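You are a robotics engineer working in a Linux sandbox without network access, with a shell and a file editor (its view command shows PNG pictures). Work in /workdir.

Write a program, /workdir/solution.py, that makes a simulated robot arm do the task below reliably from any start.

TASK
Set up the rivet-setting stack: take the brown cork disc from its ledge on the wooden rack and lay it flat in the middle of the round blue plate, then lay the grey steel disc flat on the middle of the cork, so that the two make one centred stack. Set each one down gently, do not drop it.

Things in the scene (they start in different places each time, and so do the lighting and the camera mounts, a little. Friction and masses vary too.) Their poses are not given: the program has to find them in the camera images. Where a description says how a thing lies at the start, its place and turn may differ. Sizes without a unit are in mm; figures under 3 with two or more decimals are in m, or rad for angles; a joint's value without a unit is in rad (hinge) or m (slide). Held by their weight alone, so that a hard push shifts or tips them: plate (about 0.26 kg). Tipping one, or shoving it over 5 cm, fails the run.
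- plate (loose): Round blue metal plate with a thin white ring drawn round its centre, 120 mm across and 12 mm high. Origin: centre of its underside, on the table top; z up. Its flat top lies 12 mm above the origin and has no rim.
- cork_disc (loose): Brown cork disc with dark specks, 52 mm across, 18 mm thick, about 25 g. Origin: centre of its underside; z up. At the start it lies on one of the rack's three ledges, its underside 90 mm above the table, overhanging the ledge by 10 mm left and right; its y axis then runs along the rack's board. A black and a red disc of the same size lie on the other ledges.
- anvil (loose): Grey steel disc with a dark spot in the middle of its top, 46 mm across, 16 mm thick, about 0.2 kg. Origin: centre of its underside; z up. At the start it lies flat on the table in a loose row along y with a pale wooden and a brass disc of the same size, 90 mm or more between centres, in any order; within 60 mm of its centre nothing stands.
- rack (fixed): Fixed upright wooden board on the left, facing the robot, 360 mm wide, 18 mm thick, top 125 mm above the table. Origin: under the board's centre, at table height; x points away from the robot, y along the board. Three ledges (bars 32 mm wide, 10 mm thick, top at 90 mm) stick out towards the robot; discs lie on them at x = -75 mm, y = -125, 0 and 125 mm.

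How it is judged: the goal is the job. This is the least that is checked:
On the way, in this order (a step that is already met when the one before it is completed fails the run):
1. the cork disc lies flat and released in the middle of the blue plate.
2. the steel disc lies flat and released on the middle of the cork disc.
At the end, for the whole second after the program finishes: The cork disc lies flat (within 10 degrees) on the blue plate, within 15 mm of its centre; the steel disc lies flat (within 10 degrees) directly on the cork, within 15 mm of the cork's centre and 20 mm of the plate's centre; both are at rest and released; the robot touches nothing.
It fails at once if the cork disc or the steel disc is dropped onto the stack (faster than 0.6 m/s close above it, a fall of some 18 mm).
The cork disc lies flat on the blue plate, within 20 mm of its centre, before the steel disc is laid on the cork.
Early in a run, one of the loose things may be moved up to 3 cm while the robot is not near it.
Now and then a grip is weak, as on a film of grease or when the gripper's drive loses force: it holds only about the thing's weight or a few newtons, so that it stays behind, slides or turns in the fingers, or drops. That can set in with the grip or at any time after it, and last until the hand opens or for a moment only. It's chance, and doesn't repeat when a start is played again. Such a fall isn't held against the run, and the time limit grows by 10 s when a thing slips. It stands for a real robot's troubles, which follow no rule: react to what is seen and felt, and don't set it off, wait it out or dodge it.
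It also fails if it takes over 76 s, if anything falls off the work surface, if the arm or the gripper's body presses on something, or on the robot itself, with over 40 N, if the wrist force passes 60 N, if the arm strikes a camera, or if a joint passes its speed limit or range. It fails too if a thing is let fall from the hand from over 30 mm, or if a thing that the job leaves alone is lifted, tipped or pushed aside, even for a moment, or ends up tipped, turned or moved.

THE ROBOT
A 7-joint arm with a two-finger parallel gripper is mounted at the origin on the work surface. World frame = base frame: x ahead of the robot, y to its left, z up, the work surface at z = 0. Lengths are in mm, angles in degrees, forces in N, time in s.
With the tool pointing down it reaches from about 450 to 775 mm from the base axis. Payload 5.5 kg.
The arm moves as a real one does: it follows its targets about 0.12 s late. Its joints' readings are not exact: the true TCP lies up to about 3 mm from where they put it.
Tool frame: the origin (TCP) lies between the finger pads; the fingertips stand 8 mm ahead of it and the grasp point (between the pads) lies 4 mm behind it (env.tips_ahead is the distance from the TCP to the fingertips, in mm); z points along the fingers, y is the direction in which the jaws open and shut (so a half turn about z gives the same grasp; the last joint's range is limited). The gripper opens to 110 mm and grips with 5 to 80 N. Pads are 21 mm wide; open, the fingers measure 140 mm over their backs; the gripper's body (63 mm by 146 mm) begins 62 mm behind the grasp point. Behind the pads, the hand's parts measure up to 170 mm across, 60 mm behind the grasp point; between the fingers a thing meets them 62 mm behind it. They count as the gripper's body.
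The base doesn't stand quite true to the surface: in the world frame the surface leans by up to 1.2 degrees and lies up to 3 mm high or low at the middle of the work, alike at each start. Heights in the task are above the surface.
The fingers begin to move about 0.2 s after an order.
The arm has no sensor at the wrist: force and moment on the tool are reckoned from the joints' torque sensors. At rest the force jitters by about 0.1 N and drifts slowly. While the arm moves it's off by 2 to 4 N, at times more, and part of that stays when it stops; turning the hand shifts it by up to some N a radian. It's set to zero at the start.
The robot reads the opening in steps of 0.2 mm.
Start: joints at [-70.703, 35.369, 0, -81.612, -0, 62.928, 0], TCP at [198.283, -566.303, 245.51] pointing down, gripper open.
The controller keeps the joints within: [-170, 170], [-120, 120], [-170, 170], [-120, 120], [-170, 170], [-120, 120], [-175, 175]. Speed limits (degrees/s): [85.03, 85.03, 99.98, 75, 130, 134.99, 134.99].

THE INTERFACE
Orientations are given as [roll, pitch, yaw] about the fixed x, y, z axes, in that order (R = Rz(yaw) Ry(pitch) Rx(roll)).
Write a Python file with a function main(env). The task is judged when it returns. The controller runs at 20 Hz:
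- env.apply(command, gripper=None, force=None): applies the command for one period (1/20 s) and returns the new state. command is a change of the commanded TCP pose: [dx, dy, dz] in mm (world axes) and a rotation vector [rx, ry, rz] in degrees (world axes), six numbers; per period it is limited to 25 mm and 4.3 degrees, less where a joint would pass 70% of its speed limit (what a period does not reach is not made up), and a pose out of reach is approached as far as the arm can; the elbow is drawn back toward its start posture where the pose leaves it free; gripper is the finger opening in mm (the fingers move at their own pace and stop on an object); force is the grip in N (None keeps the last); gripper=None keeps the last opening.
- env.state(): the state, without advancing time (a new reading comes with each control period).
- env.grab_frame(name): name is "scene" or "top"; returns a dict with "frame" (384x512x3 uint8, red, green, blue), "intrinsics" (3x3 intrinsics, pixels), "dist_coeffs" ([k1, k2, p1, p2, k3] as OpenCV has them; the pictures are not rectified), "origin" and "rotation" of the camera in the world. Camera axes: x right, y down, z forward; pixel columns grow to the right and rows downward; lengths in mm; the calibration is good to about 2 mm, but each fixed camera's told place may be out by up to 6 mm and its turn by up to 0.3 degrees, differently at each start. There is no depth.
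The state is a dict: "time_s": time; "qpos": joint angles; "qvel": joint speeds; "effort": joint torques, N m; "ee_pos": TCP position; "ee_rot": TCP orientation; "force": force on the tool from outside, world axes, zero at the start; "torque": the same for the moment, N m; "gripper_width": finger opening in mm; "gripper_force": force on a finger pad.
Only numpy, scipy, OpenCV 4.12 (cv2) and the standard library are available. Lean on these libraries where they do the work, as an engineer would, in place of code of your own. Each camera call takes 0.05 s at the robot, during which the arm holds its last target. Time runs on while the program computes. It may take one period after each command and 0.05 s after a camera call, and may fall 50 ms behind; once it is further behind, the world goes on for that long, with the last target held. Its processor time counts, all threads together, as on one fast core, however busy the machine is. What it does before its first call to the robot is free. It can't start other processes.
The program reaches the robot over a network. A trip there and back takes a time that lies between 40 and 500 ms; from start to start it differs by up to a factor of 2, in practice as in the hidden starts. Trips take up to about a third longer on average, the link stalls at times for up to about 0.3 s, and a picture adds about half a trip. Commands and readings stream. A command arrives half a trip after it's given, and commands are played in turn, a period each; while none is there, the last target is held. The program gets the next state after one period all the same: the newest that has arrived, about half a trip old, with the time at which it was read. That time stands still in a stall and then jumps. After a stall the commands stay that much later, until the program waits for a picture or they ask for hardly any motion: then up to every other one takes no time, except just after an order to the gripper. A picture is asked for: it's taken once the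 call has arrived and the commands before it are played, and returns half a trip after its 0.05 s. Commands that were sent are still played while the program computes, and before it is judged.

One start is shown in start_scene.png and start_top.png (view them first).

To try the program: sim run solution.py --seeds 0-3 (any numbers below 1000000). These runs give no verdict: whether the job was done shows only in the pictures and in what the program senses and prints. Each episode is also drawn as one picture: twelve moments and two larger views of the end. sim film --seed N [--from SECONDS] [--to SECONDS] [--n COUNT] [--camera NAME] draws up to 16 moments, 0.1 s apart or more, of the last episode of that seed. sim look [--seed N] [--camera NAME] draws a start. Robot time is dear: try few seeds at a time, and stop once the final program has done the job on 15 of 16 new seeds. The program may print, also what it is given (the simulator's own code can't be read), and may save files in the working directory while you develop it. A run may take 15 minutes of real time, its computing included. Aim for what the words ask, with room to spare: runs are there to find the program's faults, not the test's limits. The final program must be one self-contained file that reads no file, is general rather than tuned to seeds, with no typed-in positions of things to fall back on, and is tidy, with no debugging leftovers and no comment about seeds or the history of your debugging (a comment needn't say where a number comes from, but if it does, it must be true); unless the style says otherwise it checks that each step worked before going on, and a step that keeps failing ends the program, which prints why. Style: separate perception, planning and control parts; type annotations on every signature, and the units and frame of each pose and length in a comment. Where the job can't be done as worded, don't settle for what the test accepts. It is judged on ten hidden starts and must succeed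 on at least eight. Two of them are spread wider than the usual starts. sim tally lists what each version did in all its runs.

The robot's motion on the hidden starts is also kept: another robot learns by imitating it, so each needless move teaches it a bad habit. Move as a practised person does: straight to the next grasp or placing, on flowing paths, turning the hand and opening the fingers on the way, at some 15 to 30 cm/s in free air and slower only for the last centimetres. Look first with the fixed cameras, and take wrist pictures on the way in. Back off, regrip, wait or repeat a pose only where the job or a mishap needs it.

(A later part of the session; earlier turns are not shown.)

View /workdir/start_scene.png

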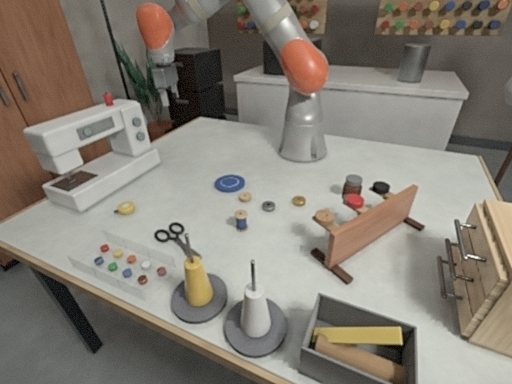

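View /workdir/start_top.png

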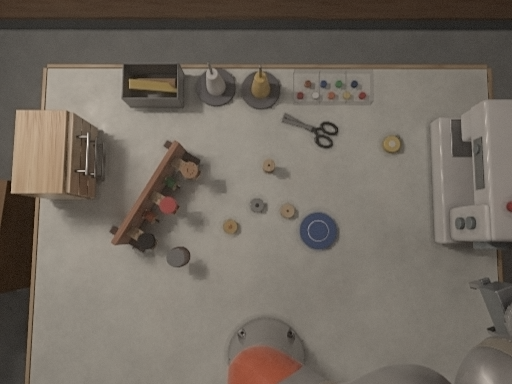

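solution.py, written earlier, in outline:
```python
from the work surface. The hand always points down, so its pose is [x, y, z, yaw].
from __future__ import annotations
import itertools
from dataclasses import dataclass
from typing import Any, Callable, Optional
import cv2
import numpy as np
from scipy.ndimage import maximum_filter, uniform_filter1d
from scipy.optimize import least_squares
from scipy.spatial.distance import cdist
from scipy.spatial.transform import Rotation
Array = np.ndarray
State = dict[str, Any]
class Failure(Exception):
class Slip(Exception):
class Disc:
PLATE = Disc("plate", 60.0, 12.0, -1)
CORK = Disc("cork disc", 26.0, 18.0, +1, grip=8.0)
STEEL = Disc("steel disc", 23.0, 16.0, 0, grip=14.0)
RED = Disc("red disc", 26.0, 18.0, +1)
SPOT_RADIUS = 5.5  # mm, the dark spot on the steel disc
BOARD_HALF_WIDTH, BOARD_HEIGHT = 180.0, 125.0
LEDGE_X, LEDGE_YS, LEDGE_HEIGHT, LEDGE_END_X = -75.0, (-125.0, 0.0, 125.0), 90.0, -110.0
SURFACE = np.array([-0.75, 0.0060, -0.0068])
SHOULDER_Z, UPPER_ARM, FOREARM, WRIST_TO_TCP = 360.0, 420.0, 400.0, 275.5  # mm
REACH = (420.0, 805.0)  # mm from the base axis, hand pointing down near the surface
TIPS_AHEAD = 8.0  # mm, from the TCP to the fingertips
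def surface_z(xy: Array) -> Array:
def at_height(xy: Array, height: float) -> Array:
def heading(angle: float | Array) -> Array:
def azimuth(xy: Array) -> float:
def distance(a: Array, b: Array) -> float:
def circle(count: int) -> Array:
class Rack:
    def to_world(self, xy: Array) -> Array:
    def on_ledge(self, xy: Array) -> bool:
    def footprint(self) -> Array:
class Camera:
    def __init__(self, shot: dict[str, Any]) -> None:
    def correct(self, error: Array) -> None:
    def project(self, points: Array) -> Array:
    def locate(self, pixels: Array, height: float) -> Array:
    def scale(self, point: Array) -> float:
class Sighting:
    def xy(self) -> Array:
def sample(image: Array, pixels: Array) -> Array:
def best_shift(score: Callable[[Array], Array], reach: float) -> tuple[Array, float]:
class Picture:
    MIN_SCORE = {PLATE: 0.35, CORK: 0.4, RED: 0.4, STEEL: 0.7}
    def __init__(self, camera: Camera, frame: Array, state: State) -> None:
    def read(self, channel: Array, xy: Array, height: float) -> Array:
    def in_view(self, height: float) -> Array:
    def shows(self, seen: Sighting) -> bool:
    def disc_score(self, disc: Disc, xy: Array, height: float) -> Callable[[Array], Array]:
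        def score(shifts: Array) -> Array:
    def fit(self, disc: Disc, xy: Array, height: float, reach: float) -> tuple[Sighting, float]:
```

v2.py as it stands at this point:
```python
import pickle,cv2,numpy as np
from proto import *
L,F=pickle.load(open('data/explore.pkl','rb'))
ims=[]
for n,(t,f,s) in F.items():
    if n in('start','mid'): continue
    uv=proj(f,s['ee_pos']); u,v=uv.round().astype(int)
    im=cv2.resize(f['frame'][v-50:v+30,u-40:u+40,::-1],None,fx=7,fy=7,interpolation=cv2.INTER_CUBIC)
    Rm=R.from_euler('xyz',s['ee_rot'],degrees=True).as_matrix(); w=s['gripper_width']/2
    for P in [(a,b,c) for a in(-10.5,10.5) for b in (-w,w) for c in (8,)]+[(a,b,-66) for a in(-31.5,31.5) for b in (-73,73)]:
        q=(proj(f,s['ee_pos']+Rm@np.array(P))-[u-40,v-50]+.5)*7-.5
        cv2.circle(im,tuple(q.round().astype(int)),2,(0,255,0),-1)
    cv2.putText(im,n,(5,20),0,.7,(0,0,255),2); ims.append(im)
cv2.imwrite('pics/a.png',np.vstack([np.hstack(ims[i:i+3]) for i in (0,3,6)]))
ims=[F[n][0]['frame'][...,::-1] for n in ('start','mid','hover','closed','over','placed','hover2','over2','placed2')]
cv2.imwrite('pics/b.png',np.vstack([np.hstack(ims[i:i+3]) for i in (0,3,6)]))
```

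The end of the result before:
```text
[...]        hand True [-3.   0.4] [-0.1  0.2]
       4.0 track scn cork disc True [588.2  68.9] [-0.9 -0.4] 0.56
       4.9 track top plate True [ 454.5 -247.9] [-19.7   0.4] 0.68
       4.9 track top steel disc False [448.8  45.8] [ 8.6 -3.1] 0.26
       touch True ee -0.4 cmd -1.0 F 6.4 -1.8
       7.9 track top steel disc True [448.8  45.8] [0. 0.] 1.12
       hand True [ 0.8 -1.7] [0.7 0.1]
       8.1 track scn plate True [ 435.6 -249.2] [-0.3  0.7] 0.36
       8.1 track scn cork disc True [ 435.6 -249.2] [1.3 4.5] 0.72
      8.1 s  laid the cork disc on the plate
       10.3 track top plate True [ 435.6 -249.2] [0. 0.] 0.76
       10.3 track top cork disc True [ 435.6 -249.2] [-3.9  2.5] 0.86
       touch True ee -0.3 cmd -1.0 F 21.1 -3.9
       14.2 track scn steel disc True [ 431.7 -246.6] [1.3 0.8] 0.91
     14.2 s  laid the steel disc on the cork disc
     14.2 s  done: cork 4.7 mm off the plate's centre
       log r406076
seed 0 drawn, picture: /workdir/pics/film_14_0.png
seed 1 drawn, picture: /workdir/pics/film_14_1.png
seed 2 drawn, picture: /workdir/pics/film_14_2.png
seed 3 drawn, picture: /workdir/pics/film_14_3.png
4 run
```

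```bash
cd /workdir; cat > vw.py <<'E'
import pickle,sys,cv2,numpy as np
import solution as S
# usage: vw.py log:idx,idx ...
ims=[]
for a in sys.argv[1:]:
    n,ix=a.split(':');L,F=pickle.load(open(f'data/{n}.pkl','rb'))
    print(n,[(i,f[0],round(f[2]['time_s'],1)) for i,f in enumerate(F)])
    for i in ix.split(','):
        name,fr,st=F[int(i)];c=S.Camera(fr)
        if name=='scene':
            u,v=c.project(np.r_[st['ee_pos'][:2],st['ee_pos'][2]*.7]).round().astype(int);h=32
            im=cv2.resize(fr['frame'][v-h:v+h,u-h:u+h,::-1],(448,448),interpolation=cv2.INTER_CUBIC)
        else: im=cv2.resize(fr['frame'][70:330,150:410,::-1],(448,448),interpolation=cv2.INTER_CUBIC)
        cv2.putText(im,f"{n} {i} {st['time_s']:.1f}",(5,20),0,.6,(0,0,255),2);ims.append(im)
while len(ims)%4: ims.append(ims[0]*0)
cv2.imwrite('pics/a.png',np.vstack([np.hstack(ims[i:i+4]) for i in range(0,len(ims),4)]))
E
python3 vw.py r399210:5,8,11,12,13,15 r381637:5,8,9,10 r393049:5,8,4 r406076:5,6,7
```

View /workdir/pics/a.png

```text
r399210 [(0, 'top', 0.2), (1, 'scene', 0.5), (2, 'scene', 5.0), (3, 'top', 6.0), (4, 'top', 10.3), (5, 'scene', 10.6), (6, 'top', 11.7), (7, 'top', 13.3), (8, 'scene', 13.6), (9, 'top', 14.3), (10, 'top', 15.9), (11, 'scene', 16.2), (12, 'top', 18.9), (13, 'scene', 23.4), (14, 'scene', 23.8), (15, 'top', 24.1), (16, 'top', 26.9), (17, 'scene', 29.1), (18, 'top', 29.5), (19, 'top', 31.8), (20, 'top', 35.5)]
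r381637 [(0, 'top', 0.2), (1, 'scene', 0.5), (2, 'scene', 4.6), (3, 'top', 5.6), (4, 'top', 8.8), (5, 'scene', 9.1), (6, 'top', 9.7), (7, 'top', 11.3), (8, 'scene', 11.7), (9, 'top', 13.9), (10, 'scene', 17.8), (11, 'top', 19.0), (12, 'scene', 20.2), (13, 'top', 21.6), (14, 'scene', 25.7), (15, 'top', 27.8), (16, 'top', 29.4), (17, 'scene', 29.7), (18, 'top', 31.9), (19, 'scene', 35.7)]
r393049 [(0, 'top', 0.3), (1, 'scene', 0.5), (2, 'scene', 4.5), (3, 'top', 5.6), (4, 'top', 9.5), (5, 'scene', 9.9), (6, 'top', 10.7), (7, 'top', 12.2), (8, 'scene', 12.5)]
r406076 [(0, 'top', 0.2), (1, 'scene', 0.4), (2, 'scene', 4.0), (3, 'top', 4.9), (4, 'top', 7.9), (5, 'scene', 8.1), (6, 'top', 10.3), (7, 'scene', 14.2)]
```

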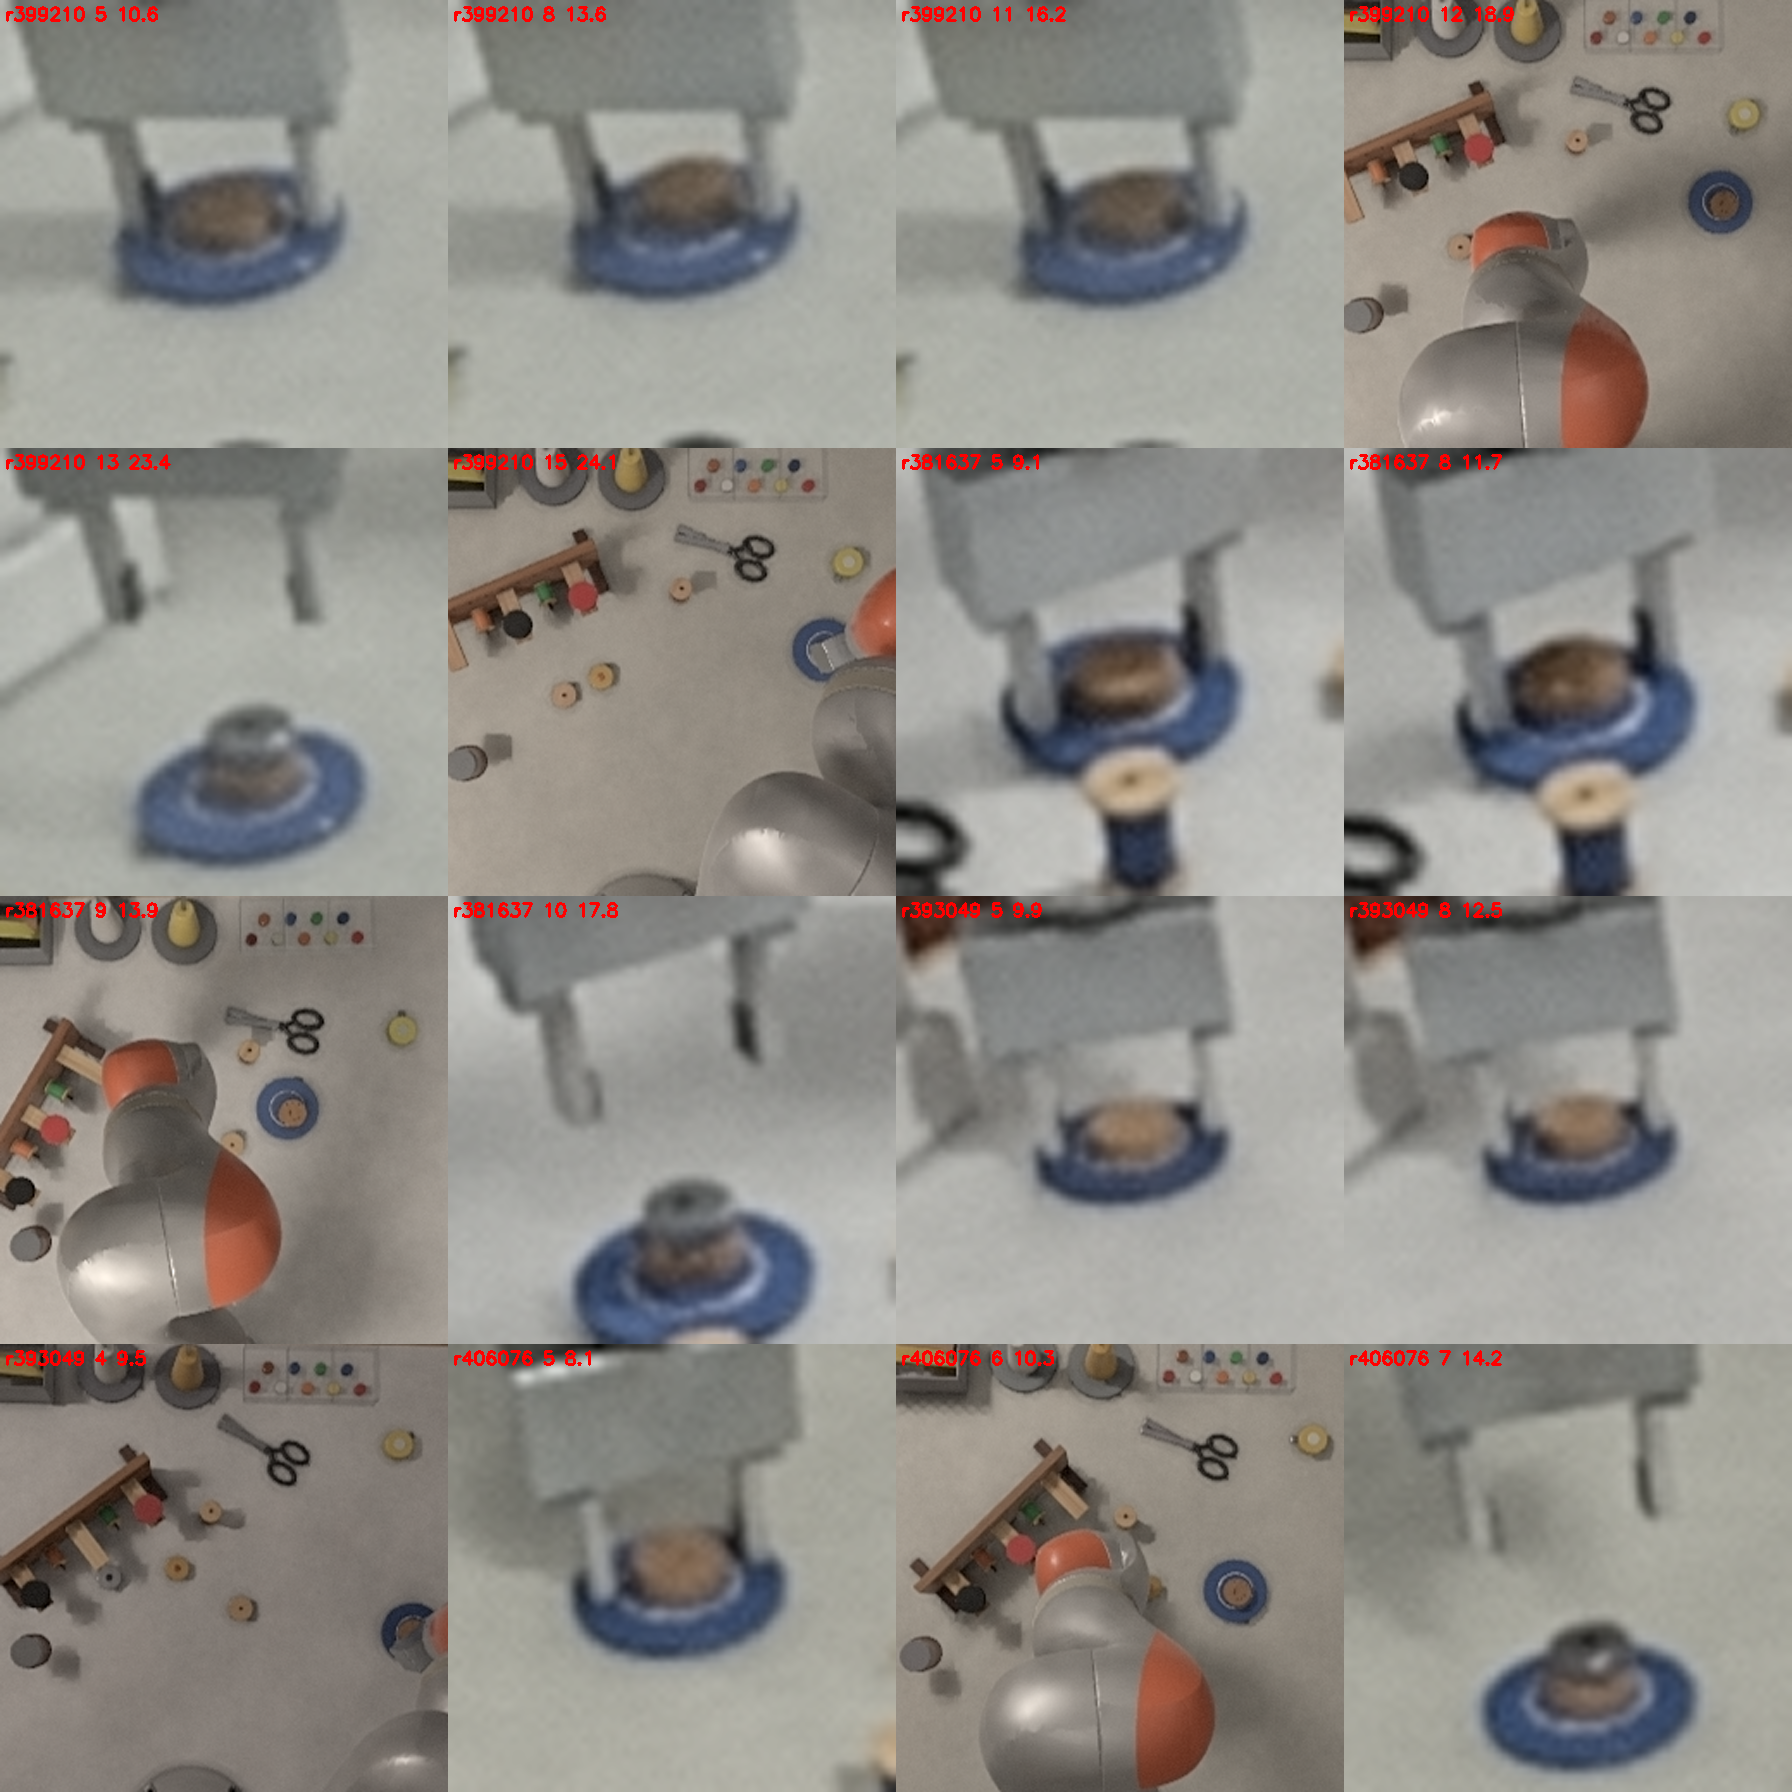

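```bash
cd /workdir; cat > t2.py <<'E'
import pickle,numpy as np,cv2
import solution as S
np.set_printoptions(suppress=True,precision=1,linewidth=200)
L,F=pickle.load(open('data/r381637.pkl','rb'))
for c,g,f,s,p in L:
    if 18.6<s['time_s']<20.3: print(f"{s['time_s']:.2f}",g,f,s['ee_pos'],s['force'],round(s['gripper_width'],1),round(s['gripper_force'],1))
ims=[]
for n,i in (('r399210',4),('r381637',4),('r393049',4),('r406076',4)):
    L,F=pickle.load(open(f'data/{n}.pkl','rb'))
    w=S.World(F[0][1],F[1][1],F[1][2])
    xs,ys=np.meshgrid(np.arange(40,-160,-.5),np.arange(200,-200,-.5),indexing='ij')
    uv=w.cameras['top'].project(S.at_height(w.rack.to_world(np.stack([xs,ys],-1)),90)).astype(np.float32)
    im=cv2.remap(F[i][1]['frame'][...,::-1].copy(),uv,None,cv2.INTER_CUBIC)
    for x in (0,-50,-75,-100,-110): cv2.line(im,(0,(40-x)*2),(800,(40-x)*2),(0,255,0),1)
    ims.append(im)
cv2.imwrite('pics/a.png',np.vstack([np.hstack(ims[:2]),np.hstack(ims[2:])]))
L,F=pickle.load(open('data/r399210.pkl','rb'))
w=S.World(F[0][1],F[1][1],F[1][2]);t=w.picture('top',F[15][1],F[15][2])
im=F[15][1]['frame'][...,::-1].copy();im[~t.in_view(18)]//=2
for p in ([143,-546,18],[619,172,18]): cv2.circle(im,w.cameras['top'].project(np.array(p,float)).astype(int).tolist(),9,(0,255,0))
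cv2.imwrite('pics/b.png',cv2.resize(im,None,fx=2,fy=2))
E
python3 t2.py
```

View /workdir/pics/a.png

View /workdir/pics/b.png

```text
18.62 None None [ 506.7 -177.3   64.2] [-1.3  9.2 -0.9] 80.1 0.0
18.65 0.0 14.0 [ 506.7 -177.3   60.4] [-0.4  9.1 -0.4] 80.1 0.0
19.07 None None [ 506.8 -177.3   47. ] [-0.9  7.6  0.8] 73.1 0.0
19.13 None None [ 506.8 -177.3   47. ] [-0.8  7.7  0.8] 50.8 0.0
19.18 None None [ 506.8 -177.3   47. ] [-1.   7.5  1. ] 45.5 14.0
19.23 None None [ 506.8 -177.3   47. ] [-1.1  7.5  0.9] 45.5 14.0
19.28 None None [ 506.8 -177.3   47. ] [-1.2  7.6  0.9] 45.5 14.0
19.33 None None [ 506.8 -177.3   47. ] [-1.2  7.5  1. ] 45.5 14.0
19.39 None None [ 506.8 -177.3   47. ] [-1.   7.7  0.9] 45.5 14.0
19.41 None None [ 506.8 -177.3   47. ] [-0.9  7.7  0.3] 45.5 14.0
19.46 None None [ 506.7 -177.3   47.2] [-0.8  7.4 -2.3] 45.5 14.0
19.54 None None [ 506.6 -177.3   49.1] [-1.5  7.7 -4. ] 45.5 14.0
19.59 None None [ 506.6 -177.3   52.2] [-1.8  8.5 -4.6] 45.5 14.0
19.63 None None [ 506.5 -177.2   56.1] [-1.8  9.5 -5.2] 45.3 14.0
19.69 None None [ 506.6 -176.7   63.7] [-3.4  7.1 -4.1] 44.8 13.9
19.73 None None [ 506.9 -175.6   69.7] [-2.4  6.8 -1. ] 22.0 0.0
19.78 None None [ 507.2 -172.4   77. ] [-1.9  4.5 -0.4] 7.7 0.0
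19.83 None None [ 507.9 -166.    84.3] [-1.6  5.   0.3] 2.7 0.0
19.86 None None [ 508.4 -161.5   87.6] [-1.3  5.1 -0.8] 1.7 0.0
19.91 80.0 None [ 509.5 -150.6   93. ] [-0.6  8.4  2. ] 0.5 0.0
20.27 None None [514.2 -95.8 102.2] [-1.7  8.7 -0.4] 0.5 0.0
```

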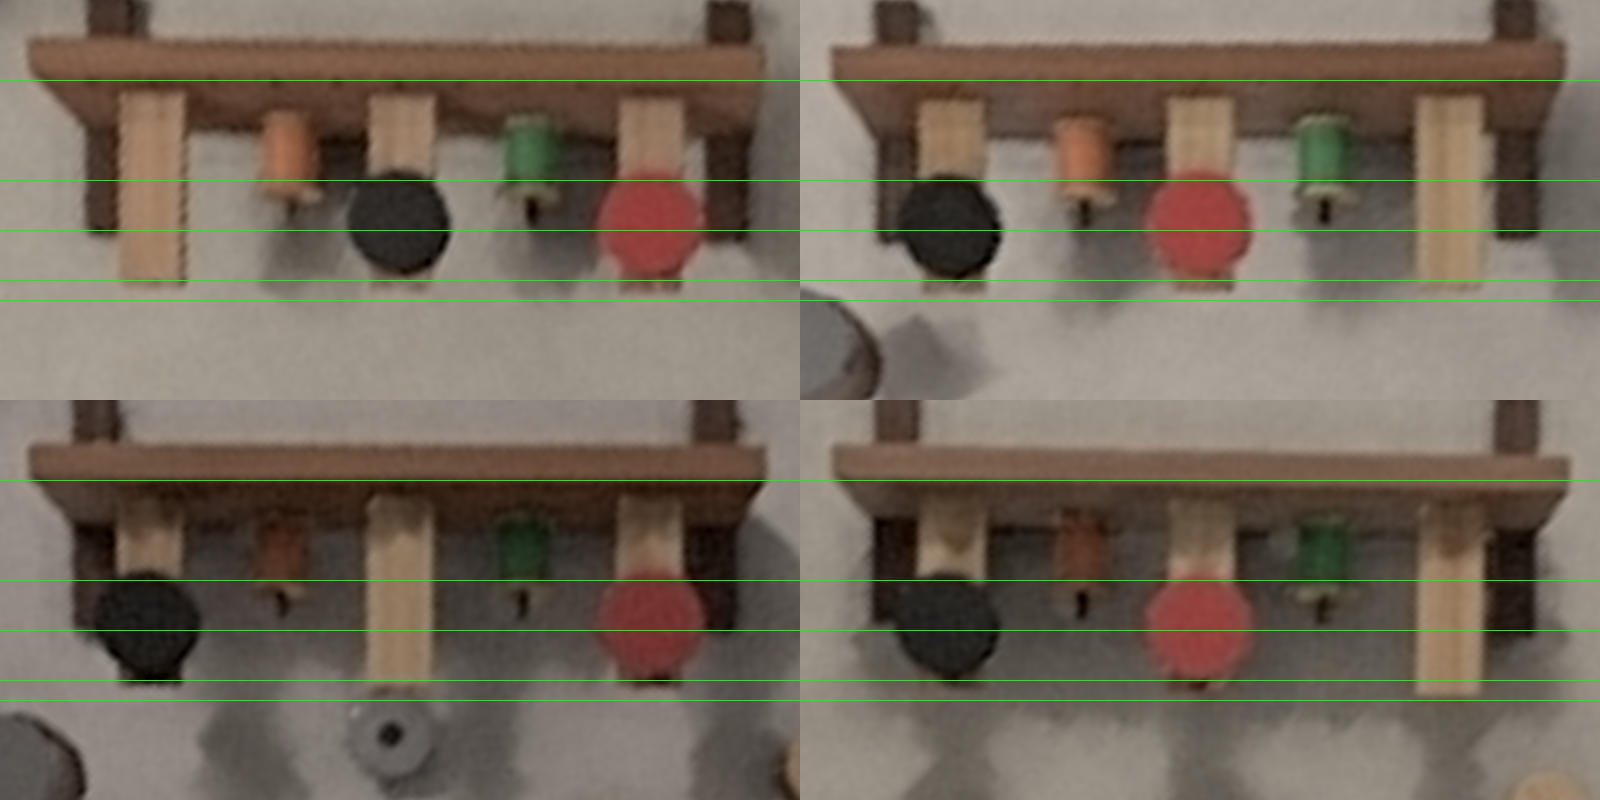

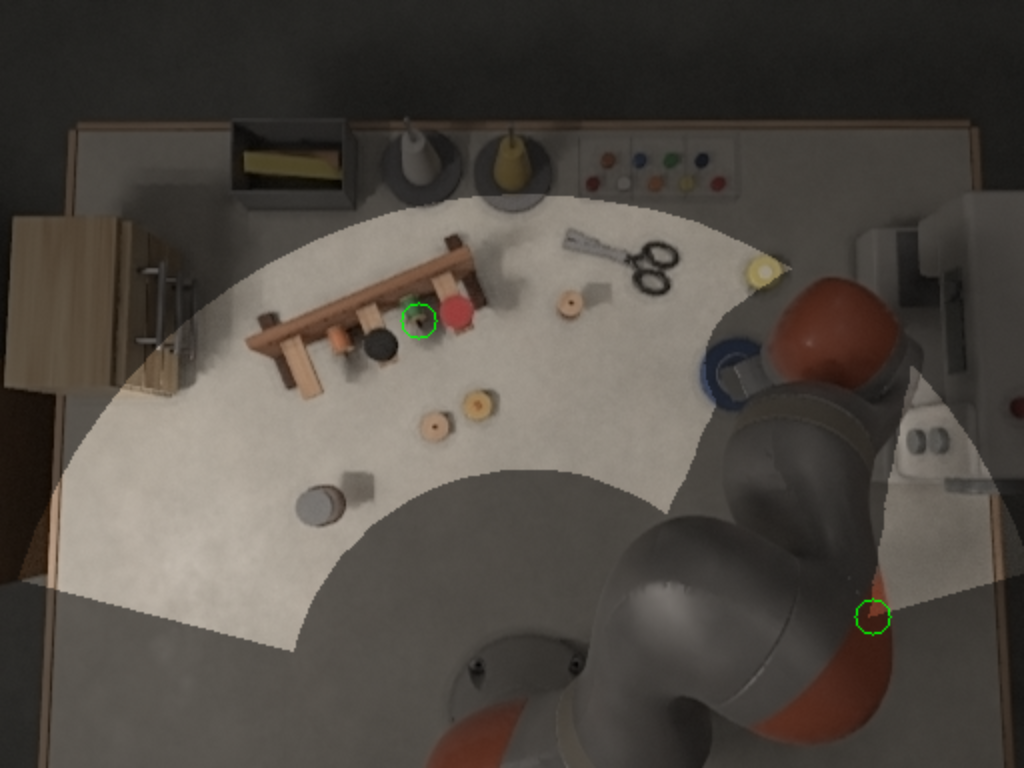

